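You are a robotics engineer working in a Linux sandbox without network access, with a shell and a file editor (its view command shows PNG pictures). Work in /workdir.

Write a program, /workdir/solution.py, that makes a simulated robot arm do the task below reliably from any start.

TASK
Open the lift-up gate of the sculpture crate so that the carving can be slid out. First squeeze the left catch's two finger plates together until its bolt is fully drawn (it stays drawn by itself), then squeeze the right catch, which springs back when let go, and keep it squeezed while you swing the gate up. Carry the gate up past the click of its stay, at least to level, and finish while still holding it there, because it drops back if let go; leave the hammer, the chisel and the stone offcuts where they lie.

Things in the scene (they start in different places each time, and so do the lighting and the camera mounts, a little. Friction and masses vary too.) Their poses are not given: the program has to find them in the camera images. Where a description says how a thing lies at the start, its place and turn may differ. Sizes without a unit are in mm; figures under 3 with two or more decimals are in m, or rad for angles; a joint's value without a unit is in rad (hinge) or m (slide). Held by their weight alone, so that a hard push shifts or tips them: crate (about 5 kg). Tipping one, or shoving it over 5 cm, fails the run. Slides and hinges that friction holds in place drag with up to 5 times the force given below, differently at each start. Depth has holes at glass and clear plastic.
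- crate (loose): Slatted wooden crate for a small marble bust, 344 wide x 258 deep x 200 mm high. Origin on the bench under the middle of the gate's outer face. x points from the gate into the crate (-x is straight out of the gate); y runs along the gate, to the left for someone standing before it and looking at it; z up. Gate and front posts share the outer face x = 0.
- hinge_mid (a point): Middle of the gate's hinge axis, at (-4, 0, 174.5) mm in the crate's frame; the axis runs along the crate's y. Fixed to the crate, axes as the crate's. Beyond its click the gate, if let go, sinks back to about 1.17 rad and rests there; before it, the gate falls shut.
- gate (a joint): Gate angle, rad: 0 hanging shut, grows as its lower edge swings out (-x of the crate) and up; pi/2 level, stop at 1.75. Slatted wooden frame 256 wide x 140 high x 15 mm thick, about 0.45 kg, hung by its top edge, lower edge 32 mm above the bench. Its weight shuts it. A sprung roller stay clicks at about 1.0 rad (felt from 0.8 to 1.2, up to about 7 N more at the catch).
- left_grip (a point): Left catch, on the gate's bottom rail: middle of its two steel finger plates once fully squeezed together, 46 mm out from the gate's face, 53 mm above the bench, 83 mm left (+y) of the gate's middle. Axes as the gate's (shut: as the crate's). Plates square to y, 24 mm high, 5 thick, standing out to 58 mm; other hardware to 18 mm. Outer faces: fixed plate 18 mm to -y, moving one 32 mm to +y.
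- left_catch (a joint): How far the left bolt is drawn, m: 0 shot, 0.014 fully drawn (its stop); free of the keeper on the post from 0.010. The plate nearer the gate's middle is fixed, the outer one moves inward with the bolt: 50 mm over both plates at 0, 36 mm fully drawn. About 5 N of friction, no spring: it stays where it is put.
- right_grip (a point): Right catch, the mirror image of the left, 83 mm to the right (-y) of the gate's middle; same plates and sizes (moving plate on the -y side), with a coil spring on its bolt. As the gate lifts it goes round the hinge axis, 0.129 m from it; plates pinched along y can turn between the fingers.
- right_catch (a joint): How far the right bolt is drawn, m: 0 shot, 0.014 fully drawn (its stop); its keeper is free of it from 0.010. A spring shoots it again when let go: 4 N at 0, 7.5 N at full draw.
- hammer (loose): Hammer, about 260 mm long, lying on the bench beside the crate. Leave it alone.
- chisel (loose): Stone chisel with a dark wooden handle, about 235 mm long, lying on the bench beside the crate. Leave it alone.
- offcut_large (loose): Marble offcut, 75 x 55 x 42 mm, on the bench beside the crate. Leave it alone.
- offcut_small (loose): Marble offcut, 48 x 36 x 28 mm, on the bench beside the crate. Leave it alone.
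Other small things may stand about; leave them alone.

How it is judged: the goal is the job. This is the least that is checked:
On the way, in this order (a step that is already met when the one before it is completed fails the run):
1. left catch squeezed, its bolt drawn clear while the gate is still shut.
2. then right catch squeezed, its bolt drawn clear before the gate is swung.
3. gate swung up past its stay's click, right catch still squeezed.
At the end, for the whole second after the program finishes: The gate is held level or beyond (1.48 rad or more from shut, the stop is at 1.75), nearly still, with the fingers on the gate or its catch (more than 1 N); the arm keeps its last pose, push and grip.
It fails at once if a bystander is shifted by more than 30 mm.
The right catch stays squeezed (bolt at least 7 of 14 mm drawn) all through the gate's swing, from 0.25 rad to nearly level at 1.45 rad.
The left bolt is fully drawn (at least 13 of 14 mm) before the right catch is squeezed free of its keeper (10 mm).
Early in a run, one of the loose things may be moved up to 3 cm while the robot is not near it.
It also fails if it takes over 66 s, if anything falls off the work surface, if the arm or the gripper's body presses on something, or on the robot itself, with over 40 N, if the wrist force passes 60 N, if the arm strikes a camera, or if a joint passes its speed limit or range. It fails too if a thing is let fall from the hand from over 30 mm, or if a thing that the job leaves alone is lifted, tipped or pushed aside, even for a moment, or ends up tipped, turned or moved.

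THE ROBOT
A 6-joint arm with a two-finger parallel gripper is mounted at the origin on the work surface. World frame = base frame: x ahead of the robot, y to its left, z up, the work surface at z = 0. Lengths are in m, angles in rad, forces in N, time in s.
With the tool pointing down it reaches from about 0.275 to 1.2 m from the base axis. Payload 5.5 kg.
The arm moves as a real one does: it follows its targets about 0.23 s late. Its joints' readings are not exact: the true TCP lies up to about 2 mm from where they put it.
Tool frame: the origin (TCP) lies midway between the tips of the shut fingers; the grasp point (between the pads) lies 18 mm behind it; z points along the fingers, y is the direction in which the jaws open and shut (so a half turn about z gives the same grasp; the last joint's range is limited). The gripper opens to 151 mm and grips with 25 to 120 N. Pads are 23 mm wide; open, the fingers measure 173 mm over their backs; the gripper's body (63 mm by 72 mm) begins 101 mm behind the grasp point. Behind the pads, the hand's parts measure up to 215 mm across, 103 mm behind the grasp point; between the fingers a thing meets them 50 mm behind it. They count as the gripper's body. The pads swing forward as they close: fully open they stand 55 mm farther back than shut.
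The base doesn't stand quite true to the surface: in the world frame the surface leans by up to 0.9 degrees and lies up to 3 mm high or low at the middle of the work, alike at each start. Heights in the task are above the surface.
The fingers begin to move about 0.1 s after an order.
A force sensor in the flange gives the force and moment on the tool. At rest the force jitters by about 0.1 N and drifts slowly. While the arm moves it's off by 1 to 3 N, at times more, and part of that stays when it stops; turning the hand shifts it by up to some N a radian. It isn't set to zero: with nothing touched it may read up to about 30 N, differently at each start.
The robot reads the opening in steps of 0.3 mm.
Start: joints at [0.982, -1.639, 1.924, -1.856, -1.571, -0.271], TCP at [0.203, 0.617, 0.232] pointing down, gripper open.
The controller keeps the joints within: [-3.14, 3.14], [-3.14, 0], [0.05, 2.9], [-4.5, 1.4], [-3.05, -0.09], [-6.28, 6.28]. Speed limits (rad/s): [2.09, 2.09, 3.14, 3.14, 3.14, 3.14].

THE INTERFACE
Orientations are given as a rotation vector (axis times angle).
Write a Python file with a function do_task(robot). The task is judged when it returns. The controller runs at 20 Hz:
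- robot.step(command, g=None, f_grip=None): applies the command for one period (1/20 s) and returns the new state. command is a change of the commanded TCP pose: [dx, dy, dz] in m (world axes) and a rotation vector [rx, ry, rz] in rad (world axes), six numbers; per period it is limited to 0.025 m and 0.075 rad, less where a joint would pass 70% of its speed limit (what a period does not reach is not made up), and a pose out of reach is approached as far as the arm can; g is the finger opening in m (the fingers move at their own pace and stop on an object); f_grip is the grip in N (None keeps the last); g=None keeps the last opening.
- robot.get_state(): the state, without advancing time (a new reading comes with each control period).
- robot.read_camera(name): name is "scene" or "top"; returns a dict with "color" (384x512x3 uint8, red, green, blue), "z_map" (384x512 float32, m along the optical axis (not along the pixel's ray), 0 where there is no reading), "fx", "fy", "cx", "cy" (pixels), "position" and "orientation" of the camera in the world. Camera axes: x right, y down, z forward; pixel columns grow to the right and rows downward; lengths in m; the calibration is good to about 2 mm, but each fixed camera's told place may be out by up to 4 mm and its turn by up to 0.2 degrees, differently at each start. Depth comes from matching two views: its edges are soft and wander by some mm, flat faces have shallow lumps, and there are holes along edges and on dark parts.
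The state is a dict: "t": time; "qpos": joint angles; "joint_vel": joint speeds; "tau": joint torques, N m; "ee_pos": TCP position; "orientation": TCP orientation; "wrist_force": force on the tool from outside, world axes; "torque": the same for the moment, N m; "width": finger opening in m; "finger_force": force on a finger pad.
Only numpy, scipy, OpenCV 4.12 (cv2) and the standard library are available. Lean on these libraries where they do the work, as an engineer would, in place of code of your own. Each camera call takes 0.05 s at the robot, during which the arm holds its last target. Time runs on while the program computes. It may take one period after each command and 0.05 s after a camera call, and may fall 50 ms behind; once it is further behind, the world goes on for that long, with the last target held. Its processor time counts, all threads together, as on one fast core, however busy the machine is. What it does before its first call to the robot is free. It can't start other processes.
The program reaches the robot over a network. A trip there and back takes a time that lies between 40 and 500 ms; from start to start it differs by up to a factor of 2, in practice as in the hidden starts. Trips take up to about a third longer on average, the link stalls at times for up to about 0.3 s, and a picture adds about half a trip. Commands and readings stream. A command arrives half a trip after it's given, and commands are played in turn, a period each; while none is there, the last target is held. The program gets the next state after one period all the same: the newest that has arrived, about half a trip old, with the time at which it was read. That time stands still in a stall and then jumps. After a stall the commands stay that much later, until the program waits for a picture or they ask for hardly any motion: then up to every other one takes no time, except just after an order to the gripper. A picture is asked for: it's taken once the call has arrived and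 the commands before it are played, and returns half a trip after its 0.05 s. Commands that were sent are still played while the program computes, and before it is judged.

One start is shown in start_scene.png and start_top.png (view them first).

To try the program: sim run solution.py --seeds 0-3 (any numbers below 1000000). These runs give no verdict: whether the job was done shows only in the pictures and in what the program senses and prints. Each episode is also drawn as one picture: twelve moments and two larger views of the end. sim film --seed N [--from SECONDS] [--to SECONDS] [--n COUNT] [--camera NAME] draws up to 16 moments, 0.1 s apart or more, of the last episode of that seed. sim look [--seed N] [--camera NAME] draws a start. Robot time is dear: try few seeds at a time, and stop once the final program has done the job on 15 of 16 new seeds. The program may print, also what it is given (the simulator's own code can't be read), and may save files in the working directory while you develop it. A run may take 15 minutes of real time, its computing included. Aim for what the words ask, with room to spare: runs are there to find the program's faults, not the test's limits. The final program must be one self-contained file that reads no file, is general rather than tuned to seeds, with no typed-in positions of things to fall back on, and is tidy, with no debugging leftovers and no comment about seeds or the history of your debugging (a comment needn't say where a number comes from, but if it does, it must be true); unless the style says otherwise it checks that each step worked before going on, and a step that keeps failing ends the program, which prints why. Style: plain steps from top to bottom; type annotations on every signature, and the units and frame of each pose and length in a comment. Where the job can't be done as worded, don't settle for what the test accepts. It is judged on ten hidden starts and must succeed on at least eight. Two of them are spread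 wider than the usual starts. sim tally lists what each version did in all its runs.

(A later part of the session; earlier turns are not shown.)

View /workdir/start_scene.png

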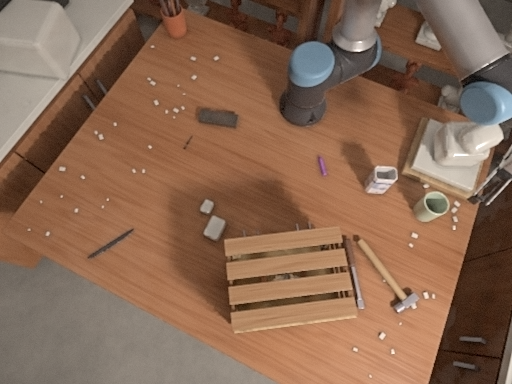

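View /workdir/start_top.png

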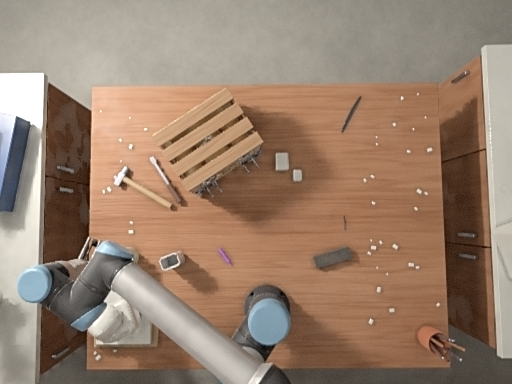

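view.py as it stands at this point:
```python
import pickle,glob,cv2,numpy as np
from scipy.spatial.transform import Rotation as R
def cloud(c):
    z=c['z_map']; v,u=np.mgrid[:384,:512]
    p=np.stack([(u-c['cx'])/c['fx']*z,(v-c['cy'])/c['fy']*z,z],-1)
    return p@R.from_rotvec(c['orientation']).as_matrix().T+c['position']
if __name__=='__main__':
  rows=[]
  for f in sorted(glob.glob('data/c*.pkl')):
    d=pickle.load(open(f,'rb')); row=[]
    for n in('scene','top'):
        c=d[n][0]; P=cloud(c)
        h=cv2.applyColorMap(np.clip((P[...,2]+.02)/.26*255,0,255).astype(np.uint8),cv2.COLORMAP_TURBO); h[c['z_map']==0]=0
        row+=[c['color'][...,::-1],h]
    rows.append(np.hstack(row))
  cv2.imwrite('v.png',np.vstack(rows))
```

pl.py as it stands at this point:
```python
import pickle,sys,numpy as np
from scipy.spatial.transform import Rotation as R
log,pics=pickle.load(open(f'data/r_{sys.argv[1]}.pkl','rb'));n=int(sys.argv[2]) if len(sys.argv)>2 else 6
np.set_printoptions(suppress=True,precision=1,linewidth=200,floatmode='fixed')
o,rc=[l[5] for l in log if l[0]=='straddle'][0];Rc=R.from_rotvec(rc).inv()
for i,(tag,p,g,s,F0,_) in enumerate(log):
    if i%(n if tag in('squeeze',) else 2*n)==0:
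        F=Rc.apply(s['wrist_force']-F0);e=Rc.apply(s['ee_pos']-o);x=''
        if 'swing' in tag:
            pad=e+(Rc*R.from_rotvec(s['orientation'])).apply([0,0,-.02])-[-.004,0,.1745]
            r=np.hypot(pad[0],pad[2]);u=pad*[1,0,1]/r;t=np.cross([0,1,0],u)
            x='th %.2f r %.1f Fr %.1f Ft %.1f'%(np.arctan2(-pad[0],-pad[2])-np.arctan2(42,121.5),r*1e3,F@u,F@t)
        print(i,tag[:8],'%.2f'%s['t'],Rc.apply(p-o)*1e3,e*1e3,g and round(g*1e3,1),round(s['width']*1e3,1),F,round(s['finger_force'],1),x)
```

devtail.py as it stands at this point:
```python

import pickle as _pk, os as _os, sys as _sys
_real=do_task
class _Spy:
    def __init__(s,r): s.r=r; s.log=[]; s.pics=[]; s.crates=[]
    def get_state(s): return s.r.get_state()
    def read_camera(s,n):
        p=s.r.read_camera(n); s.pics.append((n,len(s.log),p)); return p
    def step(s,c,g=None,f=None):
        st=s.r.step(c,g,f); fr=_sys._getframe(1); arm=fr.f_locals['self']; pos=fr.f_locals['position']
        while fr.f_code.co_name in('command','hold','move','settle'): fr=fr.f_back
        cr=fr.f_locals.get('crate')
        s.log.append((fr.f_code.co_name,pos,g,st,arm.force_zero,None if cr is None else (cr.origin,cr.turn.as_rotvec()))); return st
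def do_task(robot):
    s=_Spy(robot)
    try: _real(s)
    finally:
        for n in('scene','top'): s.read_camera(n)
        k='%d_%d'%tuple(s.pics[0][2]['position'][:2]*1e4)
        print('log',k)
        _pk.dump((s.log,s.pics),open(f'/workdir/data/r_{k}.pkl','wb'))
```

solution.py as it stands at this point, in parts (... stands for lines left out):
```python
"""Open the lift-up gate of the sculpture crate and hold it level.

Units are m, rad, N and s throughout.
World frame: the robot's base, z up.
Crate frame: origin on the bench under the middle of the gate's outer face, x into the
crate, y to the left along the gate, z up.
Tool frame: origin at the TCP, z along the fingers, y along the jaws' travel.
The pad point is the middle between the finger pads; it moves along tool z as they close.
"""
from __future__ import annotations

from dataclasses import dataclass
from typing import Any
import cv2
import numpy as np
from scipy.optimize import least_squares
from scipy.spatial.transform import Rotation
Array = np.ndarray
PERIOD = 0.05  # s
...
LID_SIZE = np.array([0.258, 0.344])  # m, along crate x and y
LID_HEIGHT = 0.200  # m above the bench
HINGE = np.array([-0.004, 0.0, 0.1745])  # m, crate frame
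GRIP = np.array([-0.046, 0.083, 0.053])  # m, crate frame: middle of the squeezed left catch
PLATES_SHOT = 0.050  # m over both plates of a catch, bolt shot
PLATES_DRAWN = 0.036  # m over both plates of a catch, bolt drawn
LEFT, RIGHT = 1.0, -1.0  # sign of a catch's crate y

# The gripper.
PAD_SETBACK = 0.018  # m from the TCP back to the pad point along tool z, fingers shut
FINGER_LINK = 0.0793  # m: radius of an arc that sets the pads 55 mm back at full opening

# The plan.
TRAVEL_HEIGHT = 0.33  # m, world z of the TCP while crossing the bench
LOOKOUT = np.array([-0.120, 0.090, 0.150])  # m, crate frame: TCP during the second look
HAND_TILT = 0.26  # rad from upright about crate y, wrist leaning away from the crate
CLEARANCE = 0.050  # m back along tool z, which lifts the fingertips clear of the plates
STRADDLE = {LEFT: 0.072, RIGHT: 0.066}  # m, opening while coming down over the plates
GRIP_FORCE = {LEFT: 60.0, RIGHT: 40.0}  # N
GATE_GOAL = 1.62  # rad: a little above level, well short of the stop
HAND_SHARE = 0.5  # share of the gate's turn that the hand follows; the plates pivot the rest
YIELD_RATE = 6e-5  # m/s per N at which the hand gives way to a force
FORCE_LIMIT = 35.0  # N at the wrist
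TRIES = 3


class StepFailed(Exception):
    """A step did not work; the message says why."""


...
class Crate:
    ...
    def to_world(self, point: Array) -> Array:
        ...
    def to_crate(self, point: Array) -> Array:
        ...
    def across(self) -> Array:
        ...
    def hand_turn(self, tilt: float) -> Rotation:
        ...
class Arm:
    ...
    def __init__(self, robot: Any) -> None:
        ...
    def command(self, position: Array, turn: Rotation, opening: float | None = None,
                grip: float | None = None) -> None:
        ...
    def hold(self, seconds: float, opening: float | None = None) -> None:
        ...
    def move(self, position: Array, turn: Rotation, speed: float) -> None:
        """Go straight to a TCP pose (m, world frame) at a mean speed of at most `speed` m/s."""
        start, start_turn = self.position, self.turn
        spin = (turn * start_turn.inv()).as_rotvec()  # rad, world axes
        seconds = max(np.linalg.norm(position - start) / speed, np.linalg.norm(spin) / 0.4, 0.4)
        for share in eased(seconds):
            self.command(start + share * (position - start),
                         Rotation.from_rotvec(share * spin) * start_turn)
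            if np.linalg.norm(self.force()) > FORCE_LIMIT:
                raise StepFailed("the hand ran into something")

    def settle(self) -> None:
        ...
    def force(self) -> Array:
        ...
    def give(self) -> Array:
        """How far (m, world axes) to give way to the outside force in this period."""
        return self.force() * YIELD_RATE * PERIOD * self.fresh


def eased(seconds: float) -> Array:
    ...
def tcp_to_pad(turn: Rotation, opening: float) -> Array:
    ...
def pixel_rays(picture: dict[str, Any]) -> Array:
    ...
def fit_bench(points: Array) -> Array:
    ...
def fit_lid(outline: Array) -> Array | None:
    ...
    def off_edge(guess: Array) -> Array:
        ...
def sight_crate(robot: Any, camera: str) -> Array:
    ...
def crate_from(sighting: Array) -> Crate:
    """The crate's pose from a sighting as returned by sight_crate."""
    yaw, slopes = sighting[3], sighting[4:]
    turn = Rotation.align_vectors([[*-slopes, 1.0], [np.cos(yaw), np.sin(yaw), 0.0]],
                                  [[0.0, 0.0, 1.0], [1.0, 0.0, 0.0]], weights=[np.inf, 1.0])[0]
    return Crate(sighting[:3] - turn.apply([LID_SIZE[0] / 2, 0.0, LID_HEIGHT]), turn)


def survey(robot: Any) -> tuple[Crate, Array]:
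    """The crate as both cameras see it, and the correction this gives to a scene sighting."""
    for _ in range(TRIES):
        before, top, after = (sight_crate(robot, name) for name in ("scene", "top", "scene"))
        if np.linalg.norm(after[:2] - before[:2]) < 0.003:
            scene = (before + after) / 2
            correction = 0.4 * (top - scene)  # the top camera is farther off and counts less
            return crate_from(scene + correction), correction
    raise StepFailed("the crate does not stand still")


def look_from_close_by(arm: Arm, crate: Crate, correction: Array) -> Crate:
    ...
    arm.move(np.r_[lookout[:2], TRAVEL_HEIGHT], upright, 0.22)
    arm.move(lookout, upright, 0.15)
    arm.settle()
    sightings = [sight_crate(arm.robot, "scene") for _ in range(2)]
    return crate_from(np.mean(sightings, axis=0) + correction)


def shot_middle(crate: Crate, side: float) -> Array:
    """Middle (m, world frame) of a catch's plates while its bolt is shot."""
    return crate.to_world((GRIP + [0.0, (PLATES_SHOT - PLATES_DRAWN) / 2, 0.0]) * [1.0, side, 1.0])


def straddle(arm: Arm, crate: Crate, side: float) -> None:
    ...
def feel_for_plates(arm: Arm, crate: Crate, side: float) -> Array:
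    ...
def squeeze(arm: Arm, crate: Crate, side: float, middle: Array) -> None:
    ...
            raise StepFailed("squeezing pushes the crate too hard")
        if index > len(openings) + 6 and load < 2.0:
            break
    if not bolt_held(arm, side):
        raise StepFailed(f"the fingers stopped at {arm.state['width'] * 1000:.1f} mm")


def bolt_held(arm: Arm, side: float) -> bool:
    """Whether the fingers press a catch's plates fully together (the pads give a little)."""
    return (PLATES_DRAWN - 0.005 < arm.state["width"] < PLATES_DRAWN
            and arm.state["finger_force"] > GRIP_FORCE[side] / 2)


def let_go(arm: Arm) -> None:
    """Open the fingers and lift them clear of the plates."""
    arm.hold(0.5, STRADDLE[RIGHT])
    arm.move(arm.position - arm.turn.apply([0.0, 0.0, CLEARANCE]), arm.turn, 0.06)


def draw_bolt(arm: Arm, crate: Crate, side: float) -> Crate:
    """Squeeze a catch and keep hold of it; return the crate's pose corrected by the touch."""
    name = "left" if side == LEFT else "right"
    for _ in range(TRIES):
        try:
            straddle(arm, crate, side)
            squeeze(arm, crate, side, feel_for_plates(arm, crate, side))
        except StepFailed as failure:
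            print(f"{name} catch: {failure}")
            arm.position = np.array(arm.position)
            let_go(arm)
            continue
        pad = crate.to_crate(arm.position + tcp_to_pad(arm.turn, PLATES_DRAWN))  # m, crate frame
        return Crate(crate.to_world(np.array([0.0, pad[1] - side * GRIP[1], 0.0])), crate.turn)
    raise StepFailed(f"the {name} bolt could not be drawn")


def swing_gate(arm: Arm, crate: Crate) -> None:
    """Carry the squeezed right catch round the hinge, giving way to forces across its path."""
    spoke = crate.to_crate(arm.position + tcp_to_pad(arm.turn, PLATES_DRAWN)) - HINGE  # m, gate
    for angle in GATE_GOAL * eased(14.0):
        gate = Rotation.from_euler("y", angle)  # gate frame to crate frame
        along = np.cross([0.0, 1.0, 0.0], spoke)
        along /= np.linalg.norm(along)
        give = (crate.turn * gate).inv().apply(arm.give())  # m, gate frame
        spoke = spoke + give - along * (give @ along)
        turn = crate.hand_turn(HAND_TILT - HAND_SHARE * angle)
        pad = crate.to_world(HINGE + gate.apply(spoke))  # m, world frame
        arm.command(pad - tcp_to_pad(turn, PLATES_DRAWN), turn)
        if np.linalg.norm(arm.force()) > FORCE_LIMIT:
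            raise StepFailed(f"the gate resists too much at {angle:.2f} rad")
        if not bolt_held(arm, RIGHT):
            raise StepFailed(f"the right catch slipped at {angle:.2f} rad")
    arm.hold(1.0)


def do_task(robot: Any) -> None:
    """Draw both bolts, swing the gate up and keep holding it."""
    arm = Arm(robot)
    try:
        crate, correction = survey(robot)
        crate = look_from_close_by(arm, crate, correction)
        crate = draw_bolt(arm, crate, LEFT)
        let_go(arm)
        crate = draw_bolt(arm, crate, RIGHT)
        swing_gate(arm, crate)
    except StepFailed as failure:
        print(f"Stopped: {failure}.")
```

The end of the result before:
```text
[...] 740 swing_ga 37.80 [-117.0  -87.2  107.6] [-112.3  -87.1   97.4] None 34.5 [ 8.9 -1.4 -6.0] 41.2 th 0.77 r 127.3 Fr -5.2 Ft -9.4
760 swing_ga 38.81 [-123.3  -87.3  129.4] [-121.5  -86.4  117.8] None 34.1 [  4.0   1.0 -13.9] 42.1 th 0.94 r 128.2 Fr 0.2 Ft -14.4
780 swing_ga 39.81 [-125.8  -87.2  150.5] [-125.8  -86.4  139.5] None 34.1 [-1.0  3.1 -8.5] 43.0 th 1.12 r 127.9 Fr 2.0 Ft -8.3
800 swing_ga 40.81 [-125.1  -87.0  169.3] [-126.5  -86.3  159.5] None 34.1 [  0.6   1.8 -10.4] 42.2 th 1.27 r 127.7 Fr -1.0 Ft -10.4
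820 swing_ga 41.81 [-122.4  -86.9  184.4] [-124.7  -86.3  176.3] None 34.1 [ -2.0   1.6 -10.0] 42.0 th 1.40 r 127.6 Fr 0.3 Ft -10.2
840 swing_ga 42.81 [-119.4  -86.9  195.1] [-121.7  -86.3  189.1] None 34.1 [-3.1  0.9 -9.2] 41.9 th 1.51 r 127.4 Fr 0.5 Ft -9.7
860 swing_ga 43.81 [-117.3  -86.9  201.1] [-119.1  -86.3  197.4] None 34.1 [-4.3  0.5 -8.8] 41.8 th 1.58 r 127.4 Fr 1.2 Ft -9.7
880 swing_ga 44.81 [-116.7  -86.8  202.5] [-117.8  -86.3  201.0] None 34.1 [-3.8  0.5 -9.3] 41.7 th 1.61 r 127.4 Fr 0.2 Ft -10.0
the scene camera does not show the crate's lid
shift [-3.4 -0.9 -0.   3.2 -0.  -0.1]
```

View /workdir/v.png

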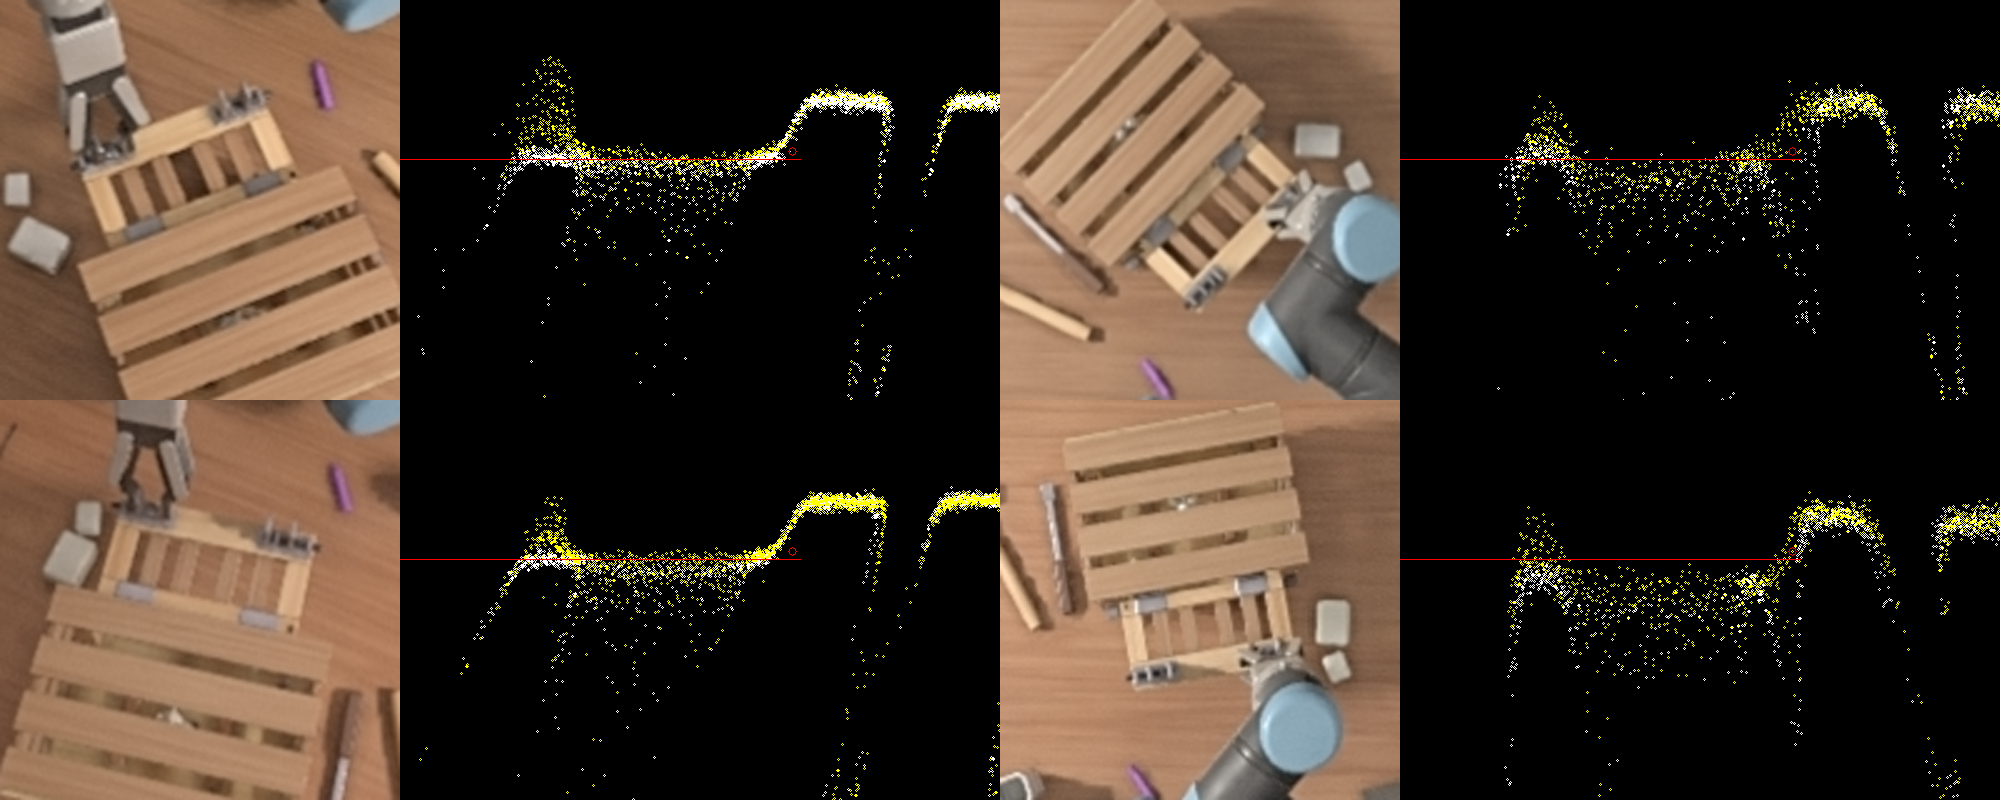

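```bash
cd /workdir; python3 - <<'E'
s=open('solution.py').read()
def rep(a,b):
    global s
    assert s.count(a)==1,a
    s=s.replace(a,b)
def between(a,b,new):
    global s
    i=s.index(a); j=s.index(b,i) if b else len(s)
    s=s[:i]+new+s[j:]
rep('''Tool frame: origin''','''Gate frame: the crate's axes turned with the gate, origin on the hinge axis.
Tool frame: origin''')
rep('''GRIP = np''','''FACE_OFFSET = 0.004  # m from the hinge axis to the plane of the gate's outer face
RAIL_RADII = (0.114, 0.134)  # m from the hinge axis: a strip of the gate's bottom rail
GRIP = np''')
rep('''at full opening
''','''at full opening
PAD_GIVE = 3.6e-5  # m per N of grip by which the opening reads less than the thing held
''')
between('GATE_GOAL =','YIELD_RATE','''GATE_GOAL = 1.64  # rad: a little above level, well short of the stop
GATE_TOLERANCE = 0.04  # rad
GATE_LAG = 0.04  # rad the gate falls behind the hand as the plates pivot between the pads
''')
rep('''FORCE_LIMIT = 35.0  # N at the wrist
''','''BUMP_LIMIT = 20.0  # N at the wrist while the hand should be touching nothing
FORCE_LIMIT = 35.0  # N at the wrist while it works a catch or the gate
''')
rep('''            if np.linalg.norm(self.force()) > FORCE_LIMIT:
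                raise StepFailed("the hand ran''','''            force = self.force()  # N, world axes
            if np.linalg.norm(force) > BUMP_LIMIT and force @ (position - start) < 0.0:
                raise StepFailed("the hand ran''')
between('def survey','def shot_middle','''def agree(first: Array, second: Array) -> bool:
    """Whether two sightings by the same camera show the crate in the same place."""
    return np.linalg.norm(first[:2] - second[:2]) < 0.003


def survey(robot: Any) -> tuple[Crate, Array]:
    """The crate as both cameras see it, and the correction this gives to a scene sighting."""
    for _ in range(TRIES):
        before, top, after = (sight_crate(robot, name) for name in ("scene", "top", "scene"))
        if agree(before, after):
            scene = (before + after) / 2
            correction = 0.4 * (top - scene)  # the top camera is farther off and counts less
            return crate_from(scene + correction), correction
    raise StepFailed("the crate does not stand still")


def cross_bench(arm: Arm, crate: Crate) -> None:
    """Carry the hand over everything on the bench to above the lookout point."""
    arm.hold(PERIOD, STRADDLE[LEFT])
    arm.move(np.r_[arm.position[:2], TRAVEL_HEIGHT], arm.turn, 0.15)
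    arm.move(np.r_[crate.to_world(LOOKOUT)[:2], TRAVEL_HEIGHT], crate.hand_turn(0.0), 0.22)


def look_again(arm: Arm, crate: Crate, correction: Array) -> Crate:
    """Bring the hand close before the gate and find the crate anew: it may have been moved."""
    arm.move(crate.to_world(LOOKOUT), crate.hand_turn(0.0), 0.15)
    arm.settle()
    for _ in range(TRIES):
        first, second = (sight_crate(arm.robot, "scene") for _ in range(2))
        if agree(first, second):
            return crate_from((first + second) / 2 + correction)
    raise StepFailed("the crate does not stand still")


''')
between('def bolt_held','def let_go','''def bolt_held(arm: Arm, side: float) -> bool:
    """Whether the fingers press a catch's plates together to within 1 mm of the bolt's stop."""
    grip = arm.state["finger_force"]  # N
    span = arm.state["width"] + PAD_GIVE * grip  # m over both plates
    return PLATES_DRAWN - 0.004 < span < PLATES_DRAWN + 0.001 and grip > GRIP_FORCE[side] / 2


''')
rep('def draw_bolt(arm: Arm, crate: Crate, side','def draw_bolt(arm: Arm, crate: Crate, correction: Array, side')
rep('''            arm.position = np.array(arm.position)
            let_go(arm)
''','''            let_go(arm)
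            crate = look_again(arm, crate, correction)
''')
between('def swing_gate',None,'''def swing_gate(arm: Arm, crate: Crate, sweep: float, seconds: float) -> None:
    """Carry the squeezed right catch `sweep` rad round the hinge, giving way across its path.

    The hand keeps its tilt, so the plates pivot between the pads and the gate stays in view.
    """
    to_pad = tcp_to_pad(arm.turn, PLATES_DRAWN)  # m, world axes
    spoke = crate.to_crate(arm.position + to_pad) - HINGE  # m, in axes that turn with the gate
    for angle in sweep * eased(seconds):
        swung = Rotation.from_euler("y", angle)
        along = np.cross([0.0, 1.0, 0.0], spoke)
        along /= np.linalg.norm(along)
        give = (crate.turn * swung).inv().apply(arm.give())  # m, same axes as the spoke
        spoke = spoke + give - along * (give @ along)
        arm.command(crate.to_world(HINGE + swung.apply(spoke)) - to_pad, arm.turn)
        if np.linalg.norm(arm.force()) > FORCE_LIMIT:
            raise StepFailed(f"the gate resists too much, {angle:.2f} rad into the swing")
        if not bolt_held(arm, RIGHT):
            raise StepFailed(f"the right catch slipped, {angle:.2f} rad into the swing")
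    arm.hold(0.8)


def measure_gate(robot: Any, crate: Crate, correction: Array) -> float:
    """The raised gate's angle (rad), from the depth of its bottom rail between the catches."""
    for _ in range(TRIES):
        picture = robot.read_camera("scene")
        depth = picture["z_map"]
        points = picture["position"] + (pixel_rays(picture) * depth[..., None])[depth > 0]
        x, y, z = (crate.to_crate(points + correction[:3]) - HINGE).T  # m from the hinge, crate axes
        radius = np.hypot(x, z)
        rail = (x < 0.0) & (np.abs(y) < 0.03) & (radius > RAIL_RADII[0]) & (radius < RAIL_RADII[1])
        if rail.sum() >= 30:
            return np.median(np.arctan2(-x[rail], -z[rail]) + FACE_OFFSET / radius[rail])
    raise StepFailed("the scene camera does not show the raised gate")


def raise_gate(arm: Arm, crate: Crate, correction: Array) -> float:
    """Swing the gate up and trim it by camera; return its angle (rad)."""
    sweep, seconds = GATE_GOAL + GATE_LAG, 12.0
    for _ in range(TRIES):
        swing_gate(arm, crate, sweep, seconds)
        angle = measure_gate(arm.robot, crate, correction)
        if abs(angle - GATE_GOAL) < GATE_TOLERANCE and bolt_held(arm, RIGHT):
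            return angle
        sweep, seconds = np.clip(GATE_GOAL - angle, -0.1, 0.1), 1.5
    raise StepFailed(f"the gate stays at {angle:.2f} rad")


def do_task(robot: Any) -> None:
    """Draw both bolts, swing the gate up and keep holding it."""
    arm = Arm(robot)
    try:
        crate, correction = survey(robot)
        cross_bench(arm, crate)
        crate = look_again(arm, crate, correction)
        crate = draw_bolt(arm, crate, correction, LEFT)
        let_go(arm)
        crate = draw_bolt(arm, crate, correction, RIGHT)
        angle = raise_gate(arm, crate, correction)
    except StepFailed as failure:
        print(f"Stopped: {failure}.")
    else:
        print(f"Both bolts drawn; holding the gate at {angle:.2f} rad.")
''')
rep('''Gate frame: the crate's axes turned with the gate, origin on the hinge axis.
''','')
open('solution.py','w').write(s)
E
cat > summ.py <<'E'
import pickle,sys,cv2,numpy as np,itertools
from scipy.spatial.transform import Rotation as R
import solution as S
from view import cloud
np.set_printoptions(suppress=True,precision=1,linewidth=200,floatmode='fixed')
tiles=[]
for k in sys.argv[1:]:
    log,pics=pickle.load(open(f'data/r_{k}.pkl','rb'))
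    c0=log[0][5];c1=[l[5] for l in log if l[0]=='straddle'][0];c2=log[-1][5]
    cr=S.Crate(c1[0],R.from_rotvec(c1[1]))
    print(k,'origin',c1[0]*1e3,'yaw %.0f'%np.degrees(c1[1][2]),'moved',cr.to_crate(c0[0])*1e3,'touch dy %.1f'%(cr.to_crate(c2[0])[1]*1e3),'q3max %.2f'%max(l[3]['qpos'][2] for l in log))
    out=[]
    for tag,g in itertools.groupby(log,lambda l:l[0]):
        g=list(g);F=max(np.linalg.norm(l[3]['wrist_force']-l[4]) for l in g)
        x=''
        if tag=='squeeze': x=' drag%.0f w%.1f'%(np.median([l[3]['finger_force'] for l in g if .039<l[3]['width']<.046] or [0]),g[-1][3]['width']*1e3)
        if tag=='swing_gate': x=' w%.1f-%.1f n%d'%(min(l[3]['width'] for l in g)*1e3,max(l[3]['width'] for l in g)*1e3,len(g))
        out.append('%s F%.0f%s'%(tag[:5],F,x))
    print('   ',' | '.join(out))
    a=[p for n,i,p in pics if n=='scene' and i<200][-1];b=pics[-2][2]
    X,Y=np.mgrid[.29:-.2:-.0015,.42:-.34:-.0015]
    def rect(p,h):
        c=(cr.to_world(np.c_[X.ravel(),Y.ravel(),np.full(X.size,h)])-p['position'])@R.from_rotvec(p['orientation']).as_matrix()
        return cv2.remap(p['color'][...,::-1].copy(),(c[:,0]/c[:,2]*p['fx']+p['cx']).reshape(X.shape).astype('f4'),(c[:,1]/c[:,2]*p['fy']+p['cy']).reshape(X.shape).astype('f4'),cv2.INTER_CUBIC)
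    A,B=rect(a,.2),rect(b,.2);ga,gb=[cv2.cvtColor(i,cv2.COLOR_BGR2GRAY).astype('f4')[10:180,150:410] for i in(A,B)]
    _,M=cv2.findTransformECC(ga,gb,np.eye(2,3,dtype='f4'),cv2.MOTION_EUCLIDEAN)
    print('    crate shift mm',M[:,2]*1.5,'deg %.2f'%np.degrees(M[1,0]))
    tiles.append(np.hstack([rect(b,.04),cv2.absdiff(rect(a,.04),rect(b,.04))*2]))
if len(tiles)%2:tiles.append(tiles[0]*0)
cv2.imwrite('v.png',np.vstack([np.hstack(tiles[i:i+2]) for i in range(0,len(tiles),2)]))
E
cat solution.py devtail.py > dev.py; sim run dev.py --seeds 10-13 | tee out.txt; python3 summ.py $(grep -oP 'log \K\S+' out.txt)
```

View /workdir/v.png

```text
seed 10: ran (45.34 s)
  peaks (forces smoothed over 0.04 s; joint_speed as a share of its limit): {'wrist_N': 16.08, 'joint_speed': 0.34}
  printed:
    Both bolts drawn; holding the gate at 1.63 rad.
    log 7911_2266
seed 11: ran (46.43 s)
  peaks (forces smoothed over 0.04 s; joint_speed as a share of its limit): {'wrist_N': 20.99, 'joint_speed': 0.33}
  printed:
    Both bolts drawn; holding the gate at 1.61 rad.
    log 7830_2394
seed 12: ran (46.36 s)
  peaks (forces smoothed over 0.04 s; joint_speed as a share of its limit): {'wrist_N': 18.64, 'joint_speed': 0.23}
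  printed:
    Both bolts drawn; holding the gate at 1.63 rad.
    log 7947_2277
seed 13: ran (46.2 s)
  peaks (forces smoothed over 0.04 s; joint_speed as a share of its limit): {'wrist_N': 18.2, 'joint_speed': 0.37}
  printed:
    Both bolts drawn; holding the gate at 1.63 rad.
    log 8130_2231
seed 10 drawn, picture: /workdir/pics/film_12_10.png
seed 11 drawn, picture: /workdir/pics/film_12_11.png
seed 12 drawn, picture: /workdir/pics/film_12_12.png
seed 13 drawn, picture: /workdir/pics/film_12_13.png
4 run
7911_2266 origin [648.6  49.5   6.5] yaw 23 moved [ 0.5 -0.6 -0.0] touch dy -4.1 q3max 2.46
    cross F3 | look_ F2 | strad F2 | feel_ F2 | squee F13 drag12 w33.5 | let_g F7 | strad F2 | feel_ F1 | squee F5 drag6 w34.5 | swing F17 w34.1-34.5 n256
    crate shift mm [0.3 0.5] deg 0.24
7830_2394 origin [548.1  42.7   0.3] yaw 9 moved [0.1 0.3 0.0] touch dy -0.5 q3max 2.59
    cross F3 | look_ F3 | strad F3 | feel_ F2 | squee F21 drag6 w33.5 | let_g F7 | strad F1 | feel_ F1 | squee F5 drag6 w34.5 | swing F17 w34.1-34.5 n256
    crate shift mm [0.3 0.7] deg 0.04
7947_2277 origin [606.2 117.3  -5.3] yaw -9 moved [-0.1  0.6 -0.1] touch dy -2.1 q3max 2.56
    cross F3 | look_ F3 | strad F2 | feel_ F3 | squee F13 drag10 w34.1 | let_g F7 | strad F2 | feel_ F2 | squee F4 drag6 w34.8 | swing F20 w34.5-34.8 n256
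    crate shift mm [0.2 0.9] deg 0.00
8130_2231 origin [549.8 135.1   1.9] yaw 45 moved [-0.2  0.4  0.0] touch dy -0.3 q3max 2.60
    cross F3 | look_ F3 | strad F3 | feel_ F1 | squee F13 drag12 w33.8 | let_g F7 | strad F2 | feel_ F2 | squee F7 drag5 w34.5 | swing F20 w34.1-34.5 n256
    crate shift mm [0.2 0.3] deg 0.18
```

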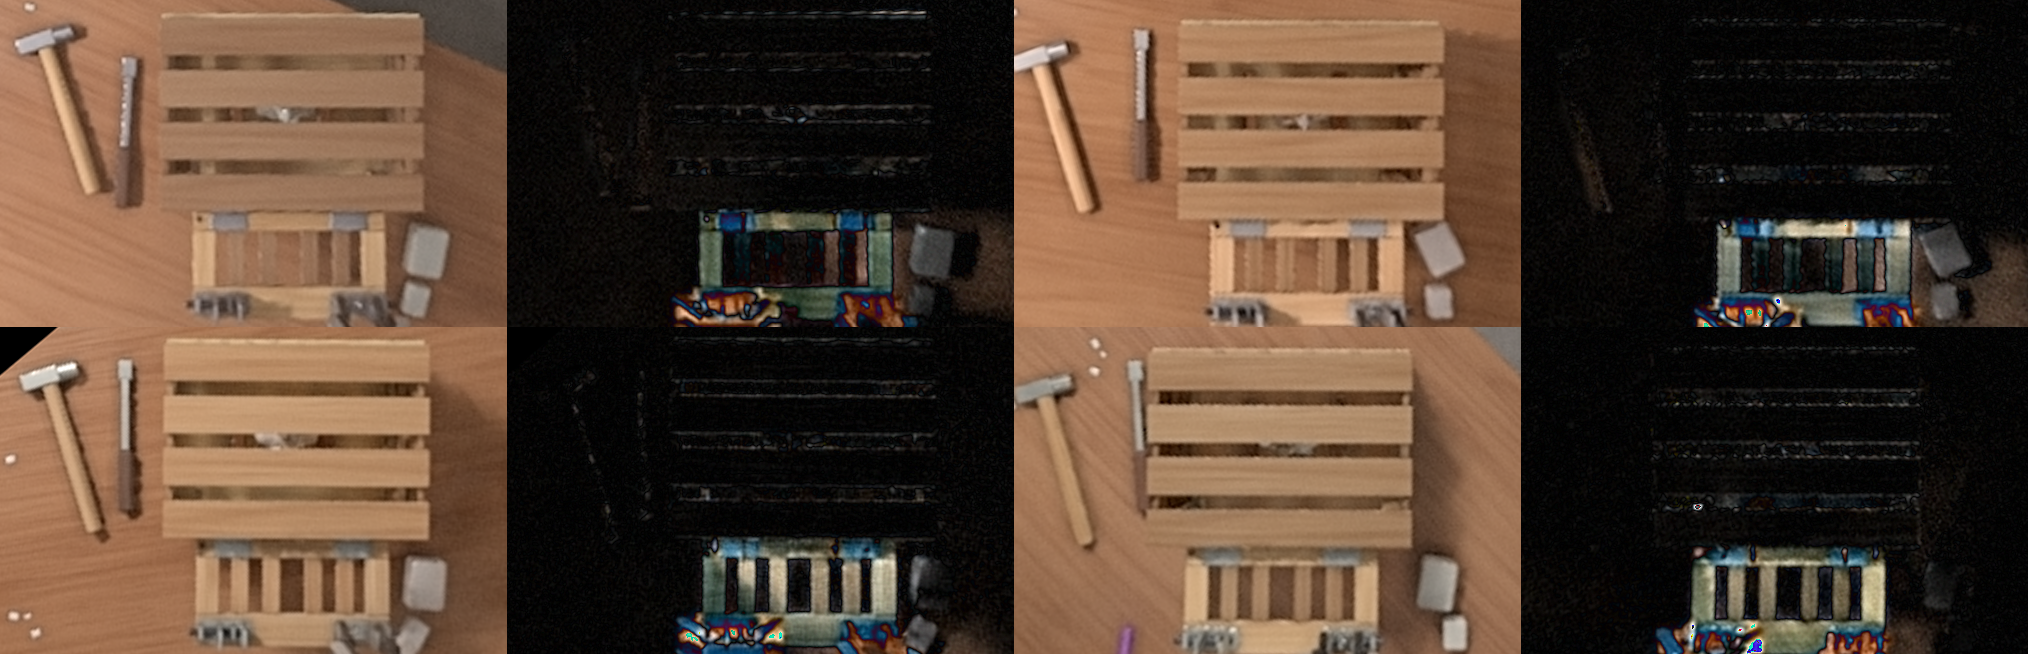

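```bash
cd /workdir; python3 pl.py 7830_2394 2 | grep -E 'squee' | head -56; python3 pl.py 7947_2277 6 | grep swing;  python3 pl.py 8130_2231 6 | grep swing
```

```text
270 squeeze 14.18 [-40.3  90.0  31.7] [-40.3  89.9  31.5] None 50.7 [ 0.6 -2.4 -1.5] 1.2 
272 squeeze 14.27 [-40.3  89.8  31.6] [-40.3  89.7  31.6] None 50.4 [ 0.2 -4.1 -1.6] 2.2 
274 squeeze 14.37 [-40.3  89.6  31.6] [-40.3  89.6  31.6] None 50.0 [ 0.4 -4.9 -2.2] 2.5 
276 squeeze 14.47 [-40.3  89.5  31.5] [-40.4  89.6  31.6] None 50.0 [ 0.5 -4.2 -2.2] 2.3 
278 squeeze 14.57 [-40.3  89.5  31.5] [-40.4  89.5  31.6] None 50.0 [-0.2 -3.7 -1.0] 1.8 
280 squeeze 14.68 [-40.3  89.5  31.5] [-40.3  89.5  31.6] None 50.0 [-0.5 -2.1  0.3] 1.2 
282 squeeze 14.77 [-40.3  89.5  31.6] [-40.3  89.4  31.6] 51.0 50.0 [-0.6 -1.5  0.3] 0.8 
284 squeeze 14.88 [-40.4  89.3  31.8] [-40.3  89.4  31.6] 50.3 50.0 [-0.3 -1.1  0.5] 0.6 
286 squeeze 14.96 [-40.4  88.9  31.9] [-40.3  89.4  31.6] 49.6 50.7 [ 0.7  0.4 -0.1] 0.0 
288 squeeze 15.07 [-40.4  88.6  32.0] [-40.3  89.4  31.6] 48.9 50.4 [ 0.3  0.0 -0.0] 0.0 
290 squeeze 15.11 [-40.4  88.2  32.1] [-40.3  89.4  31.7] 48.2 50.0 [ 0.4 -0.1  0.0] 0.2 
292 squeeze 15.11 [-40.5  87.9  32.2] [-40.3  89.4  31.7] 47.5 50.0 [ 0.4 -0.1  0.0] 0.2 
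294 squeeze 15.36 [-40.5  87.5  32.3] [-40.4  88.7  31.9] 46.8 48.4 [ 0.3 -0.5 -0.6] 0.3 
296 squeeze 15.47 [-40.5  87.2  32.4] [-40.4  88.4  32.0] 46.1 48.1 [-0.8 -1.5  0.7] 0.7 
298 squeeze 15.57 [-40.6  86.8  32.5] [-40.4  88.1  32.1] 45.4 47.4 [-0.4 -1.3  0.6] 0.8 
300 squeeze 15.68 [-40.6  86.5  32.6] [-40.5  87.9  32.2] 44.7 46.8 [-1.4 -0.3  2.4] 5.8 
302 squeeze 15.77 [-40.6  86.1  32.7] [-40.5  87.5  32.3] 44.0 46.1 [-1.1 -0.8  2.0] 5.9 
304 squeeze 15.87 [-40.6  85.8  32.8] [-40.5  87.2  32.4] 43.3 45.5 [-1.1 -0.6  2.2] 5.9 
306 squeeze 15.97 [-40.7  85.4  32.9] [-40.5  86.9  32.5] 42.6 44.9 [-1.3 -0.5  2.0] 5.9 
308 squeeze 16.07 [-40.7  85.0  33.0] [-40.6  86.5  32.6] 41.9 44.2 [-1.1 -0.5  2.0] 5.8 
310 squeeze 16.16 [-40.7  84.7  33.1] [-40.6  86.2  32.7] 41.2 43.5 [-0.2  1.1  0.5] 5.1 
312 squeeze 16.27 [-40.8  84.3  33.2] [-40.6  85.8  32.8] 40.5 42.6 [-0.8 -0.6  1.0] 5.8 
314 squeeze 16.37 [-40.8  84.0  33.3] [-40.7  85.5  32.9] 39.8 41.9 [ 0.4 -0.0  0.7] 5.8 
316 squeeze 16.48 [-40.8  83.6  33.4] [-40.7  85.1  33.0] 39.1 41.3 [-0.6 -0.7 -0.1] 5.8 
318 squeeze 16.56 [-40.8  83.3  33.5] [-40.7  84.8  33.1] 38.4 40.6 [ 0.5  0.9 -1.0] 5.1 
320 squeeze 16.67 [-40.9  82.9  33.6] [-40.8  84.4  33.2] 37.7 40.0 [ 0.4 -0.0 -0.1] 5.8 
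322 squeeze 16.77 [-40.9  82.6  33.7] [-40.8  84.0  33.3] 37.0 39.0 [-0.3 -0.5 -0.0] 5.8 
324 squeeze 16.88 [-40.9  82.4  33.7] [-40.8  83.7  33.4] 36.3 38.3 [-0.2 -0.2 -0.3] 5.8 
326 squeeze 16.98 [-40.9  82.4  33.7] [-40.8  83.3  33.5] 35.6 37.7 [-0.0 -0.1 -0.2] 5.8 
328 squeeze 17.07 [-40.9  82.4  33.7] [-40.8  83.0  33.6] 34.9 37.0 [-0.7 -0.5  0.4] 5.8 
330 squeeze 17.17 [-40.9  82.4  33.7] [-40.9  82.7  33.6] 34.2 36.4 [-0.7 -1.6  0.7] 6.1 
332 squeeze 17.27 [-40.9  82.4  33.7] [-40.9  82.4  33.7] 33.5 35.8 [-3.0 -1.0  2.5] 10.7 
334 squeeze 17.37 [-40.9  82.4  33.7] [-40.9  82.4  33.8] 32.8 35.4 [-5.5 -0.4  5.7] 19.2 
336 squeeze 17.46 [-41.0  82.4  33.8] [-40.9  82.3  33.8] 32.1 35.1 [-6.7 -0.5  6.5] 26.5 
338 squeeze 17.57 [-41.0  82.4  33.8] [-40.9  82.3  33.9] 31.4 34.5 [-9.8 -0.6 11.8] 39.3 
340 squeeze 17.66 [-41.1  82.4  33.9] [-40.9  82.3  33.9] 30.7 34.1 [-11.2  -0.1  12.6] 46.5 
342 squeeze 17.77 [-41.1  82.4  34.0] [-40.9  82.2  34.0] 30.0 33.8 [-13.8  -0.0  15.4] 58.4 
344 squeeze 17.87 [-41.2  82.4  34.0] [-40.9  82.2  34.0] 29.3 33.8 [-11.4  -0.6  13.3] 58.6 
346 squeeze 17.98 [-41.3  82.4  34.1] [-40.9  82.2  34.1] 28.6 33.8 [-8.9 -0.8 10.3] 59.0 
348 squeeze 18.07 [-41.3  82.4  34.2] [-41.0  82.3  34.1] None 33.5 [-6.1 -1.0  7.2] 59.4 
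350 squeeze 18.16 [-41.4  82.4  34.2] [-41.0  82.3  34.1] None 33.5 [-3.5 -1.2  4.2] 59.8 
352 squeeze 18.27 [-41.4  82.4  34.2] [-41.1  82.3  34.2] None 33.5 [ 0.3 -1.4  0.0] 60.3 
354 squeeze 18.37 [-41.4  82.4  34.2] [-41.1  82.3  34.2] None 33.5 [ 1.2 -1.8 -1.5] 60.5 
356 squeeze 18.48 [-41.4  82.4  34.2] [-41.2  82.3  34.3] None 33.5 [ 1.3 -1.8 -1.7] 60.5 
358 squeeze 18.54 [-41.4  82.4  34.2] [-41.2  82.3  34.3] None 33.5 [ 1.4 -2.0 -0.9] 60.5 
360 squeeze 18.54 [-41.4  82.3  34.2] [-41.2  82.3  34.3] None 33.5 [ 1.4 -2.0 -0.9] 60.5 
362 squeeze 18.77 [-41.3  82.3  34.2] [-41.3  82.3  34.3] None 33.5 [ 1.7 -1.2 -1.4] 60.5 
364 squeeze 18.87 [-41.3  82.3  34.2] [-41.3  82.3  34.3] None 33.5 [ 1.1 -1.3 -1.4] 60.5 
366 squeeze 18.98 [-41.3  82.3  34.2] [-41.3  82.3  34.3] None 33.5 [ 0.7 -1.2 -0.9] 60.6 
542 squeeze 27.77 [-40.4 -90.7  31.8] [-40.3 -90.5  31.6] None 49.7 [-0.1  1.8  0.6] 5.5 
544 squeeze 27.87 [-40.3 -90.7  31.8] [-40.3 -90.4  31.7] None 49.4 [1.0 2.1 0.1] 5.8 
546 squeeze 27.97 [-40.3 -90.7  31.7] [-40.3 -90.4  31.7] None 49.4 [0.6 2.3 0.1] 5.8 
548 squeeze 28.07 [-40.3 -90.7  31.7] [-40.3 -90.4  31.7] None 49.4 [0.3 2.4 1.2] 5.9 
550 squeeze 28.09 [-40.3 -90.7  31.7] [-40.3 -90.4  31.7] None 49.4 [0.2 2.5 1.2] 5.9 
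552 squeeze 28.27 [-40.3 -90.7  31.7] [-40.3 -90.4  31.7] None 49.4 [-0.1  2.9  2.1] 6.0 
554 squeeze 28.37 [-40.4 -90.2  31.9] [-40.3 -90.4  31.7] 49.7 49.4 [-0.3  2.7  2.2] 6.0 
624 swing_ga 32.02 [-41.2 -85.1  33.8] [-40.9 -85.1  33.8] None 34.8 [-0.8  1.2  0.8] 40.1 th 0.00 r 128.4 Fr -0.5 Ft 1.0
636 swing_ga 32.58 [-43.5 -85.1  34.7] [-41.4 -85.1  34.0] None 34.8 [ 1.1  1.0 -0.8] 40.2 th 0.01 r 128.4 Fr 0.4 Ft -1.3
648 swing_ga 33.22 [-48.2 -85.1  36.5] [-44.4 -85.1  35.2] None 34.8 [ 4.9 -0.0 -2.8] 40.6 th 0.03 r 128.3 Fr 0.8 Ft -5.6
660 swing_ga 33.81 [-55.0 -85.0  39.6] [-49.5 -85.0  37.3] None 34.8 [ 6.1  0.9 -2.7] 40.6 th 0.07 r 128.3 Fr 0.1 Ft -6.6
672 swing_ga 34.42 [-63.7 -85.0  44.2] [-57.0 -84.9  40.9] None 34.8 [ 5.7  0.5 -2.5] 40.8 th 0.14 r 128.2 Fr -0.3 Ft -6.2
684 swing_ga 35.02 [-73.5 -85.0  50.6] [-65.8 -84.9  45.9] None 34.8 [ 5.5  1.9 -2.9] 40.7 th 0.22 r 128.2 Fr -0.4 Ft -6.2
696 swing_ga 35.62 [-84.1 -84.9  59.1] [-76.0 -84.8  52.9] None 34.8 [ 6.8  2.4 -3.5] 40.8 th 0.31 r 128.1 Fr -1.3 Ft -7.5
708 swing_ga 36.22 [-94.6 -84.8  69.8] [-86.6 -84.7  61.9] None 34.5 [ 7.3  2.6 -4.0] 40.9 th 0.42 r 128.1 Fr -2.1 Ft -8.1
720 swing_ga 36.81 [-104.5  -84.7   82.4] [-96.4 -84.6  72.1] None 34.5 [ 6.9  2.4 -4.7] 41.0 th 0.53 r 128.1 Fr -2.2 Ft -8.1
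732 swing_ga 37.42 [-112.9  -84.7   96.7] [-106.1  -84.5   85.0] None 34.5 [ 7.3  2.1 -6.1] 41.2 th 0.66 r 128.2 Fr -2.8 Ft -9.1
744 swing_ga 38.02 [-119.4  -84.6  112.3] [-114.3  -84.5   99.2] None 34.5 [ 6.6  2.0 -7.9] 41.2 th 0.79 r 128.3 Fr -2.4 Ft -10.0
756 swing_ga 38.52 [-123.8  -84.5  128.4] [-120.3  -84.4  111.3] None 34.5 [  8.2   0.1 -15.1] 42.2 th 0.89 r 129.1 Fr -2.6 Ft -17.0
768 swing_ga 39.22 [-126.1  -84.6  144.3] [-125.5  -84.4  129.8] None 34.5 [  1.3  -0.7 -11.1] 42.9 th 1.04 r 129.1 Fr 0.9 Ft -11.1
780 swing_ga 39.82 [-126.6  -84.6  159.4] [-127.6  -84.4  145.5] None 34.5 [-3.4 -0.6 -8.4] 43.6 th 1.16 r 129.0 Fr 4.0 Ft -8.1
792 swing_ga 40.42 [-125.4  -84.6  173.1] [-127.9  -84.4  160.1] None 34.5 [ -2.7   0.3 -11.1] 42.8 th 1.28 r 129.0 Fr 2.3 Ft -11.2
804 swing_ga 41.02 [-123.2  -84.5  184.9] [-126.7  -84.4  173.3] None 34.5 [-5.4  0.7 -9.9] 42.6 th 1.38 r 129.0 Fr 4.0 Ft -10.5
816 swing_ga 41.62 [-120.6  -84.5  194.7] [-124.5  -84.4  184.7] None 34.5 [-8.5 -0.4 -8.7] 42.5 th 1.47 r 129.0 Fr 6.2 Ft -10.5
828 swing_ga 42.21 [-118.1  -84.6  202.1] [-121.9  -84.4  194.0] None 34.5 [-9.7 -0.7 -7.7] 42.4 th 1.54 r 129.0 Fr 7.0 Ft -10.3
840 swing_ga 42.82 [-116.2  -84.6  207.2] [-119.4  -84.4  201.2] None 34.5 [-8.5 -0.9 -7.8] 42.3 th 1.60 r 129.0 Fr 5.1 Ft -10.3
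852 swing_ga 43.42 [-115.1  -84.6  209.9] [-117.5  -84.5  206.0] None 34.5 [-6.7 -0.7 -8.3] 42.1 th 1.64 r 129.0 Fr 2.9 Ft -10.3
864 swing_ga 44.02 [-115.0  -84.6  210.3] [-116.5  -84.4  208.4] None 34.5 [-6.2  0.6 -8.5] 41.9 th 1.66 r 129.1 Fr 2.1 Ft -10.3
624 swing_ga 31.92 [-40.9 -83.3  33.9] [-40.6 -83.4  33.9] None 34.5 [0.3 0.5 1.2] 40.0 th -0.00 r 128.3 Fr -1.3 Ft 0.1
636 swing_ga 32.52 [-43.2 -83.3  34.7] [-41.8 -83.4  34.3] None 34.5 [ 3.4 -1.2 -1.3] 40.4 th 0.01 r 128.3 Fr 0.1 Ft -3.6
648 swing_ga 33.12 [-47.9 -83.4  36.5] [-45.2 -83.4  35.6] None 34.5 [ 6.5 -0.9 -3.1] 40.7 th 0.04 r 128.2 Fr 0.6 Ft -7.2
660 swing_ga 33.72 [-54.7 -83.4  39.6] [-51.0 -83.3  38.0] None 34.5 [ 7.1  0.3 -2.9] 40.7 th 0.09 r 128.2 Fr -0.2 Ft -7.7
672 swing_ga 34.32 [-63.3 -83.4  44.2] [-58.8 -83.3  41.9] None 34.5 [ 6.8 -0.1 -3.0] 40.7 th 0.15 r 128.2 Fr -0.5 Ft -7.4
684 swing_ga 34.92 [-73.2 -83.4  50.6] [-67.7 -83.2  47.1] None 34.5 [ 7.3 -0.6 -3.2] 40.8 th 0.23 r 128.1 Fr -1.2 Ft -7.9
696 swing_ga 35.52 [-83.7 -83.4  59.1] [-78.0 -83.2  54.5] None 34.5 [ 7.9  0.4 -2.8] 40.9 th 0.33 r 128.0 Fr -2.7 Ft -7.9
708 swing_ga 36.12 [-94.2 -83.4  69.7] [-88.6 -83.2  64.0] None 34.5 [ 8.6 -1.2 -4.1] 40.9 th 0.44 r 127.9 Fr -3.1 Ft -9.1
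720 swing_ga 36.72 [-104.0  -83.5   82.3] [-97.7 -83.2  74.1] None 34.5 [ 8.3 -0.7 -5.6] 41.0 th 0.55 r 127.8 Fr -2.9 Ft -9.6
732 swing_ga 37.32 [-112.4  -83.5   96.6] [-106.7  -83.2   86.7] None 34.5 [ 8.7 -0.6 -6.6] 41.1 th 0.67 r 127.7 Fr -3.8 Ft -10.2
744 swing_ga 37.92 [-119.0  -83.5  112.1] [-114.6  -83.2  101.4] None 34.5 [ 7.9 -1.8 -7.4] 41.2 th 0.80 r 127.6 Fr -4.0 Ft -10.1
756 swing_ga 38.52 [-123.4  -83.6  128.1] [-120.9  -82.2  116.0] None 34.1 [  5.0   0.8 -14.2] 42.3 th 0.93 r 128.2 Fr -0.4 Ft -15.1
768 swing_ga 39.12 [-125.8  -83.5  144.0] [-124.7  -82.3  132.2] None 34.1 [  2.7   3.4 -10.5] 43.0 th 1.06 r 127.9 Fr -0.8 Ft -10.8
780 swing_ga 39.72 [-126.1  -83.4  159.0] [-126.3  -82.3  147.7] None 34.1 [  3.2   2.7 -10.9] 43.0 th 1.18 r 127.7 Fr -2.6 Ft -11.0
792 swing_ga 40.31 [-124.8  -83.3  172.7] [-126.2  -82.3  161.9] None 34.1 [  2.9   1.9 -10.7] 42.5 th 1.29 r 127.5 Fr -3.5 Ft -10.5
804 swing_ga 40.92 [-122.5  -83.2  184.4] [-124.6  -82.3  175.2] None 34.1 [  1.6   1.2 -10.7] 42.5 th 1.40 r 127.3 Fr -3.2 Ft -10.3
816 swing_ga 41.52 [-119.7  -83.2  194.1] [-122.1  -82.3  186.3] None 34.1 [ -0.7   1.2 -11.4] 42.4 th 1.49 r 127.1 Fr -2.1 Ft -11.2
828 swing_ga 42.12 [-116.9  -83.1  201.4] [-119.4  -82.3  195.2] None 34.1 [ -0.8   1.1 -10.5] 42.5 th 1.56 r 127.0 Fr -2.6 Ft -10.2
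840 swing_ga 42.72 [-114.8  -83.1  206.3] [-116.9  -82.3  201.8] None 34.1 [ -2.5   1.4 -10.0] 42.4 th 1.61 r 126.9 Fr -1.3 Ft -10.2
852 swing_ga 43.31 [-113.6  -83.1  208.8] [-115.0  -82.4  206.0] None 34.1 [-3.2  0.3 -9.9] 42.4 th 1.65 r 126.8 Fr -1.1 Ft -10.3
864 swing_ga 43.92 [-113.4  -83.1  209.2] [-114.1  -82.4  208.0] None 34.1 [ -3.7   0.1 -10.2] 42.5 th 1.67 r 126.8 Fr -0.9 Ft -10.8
```

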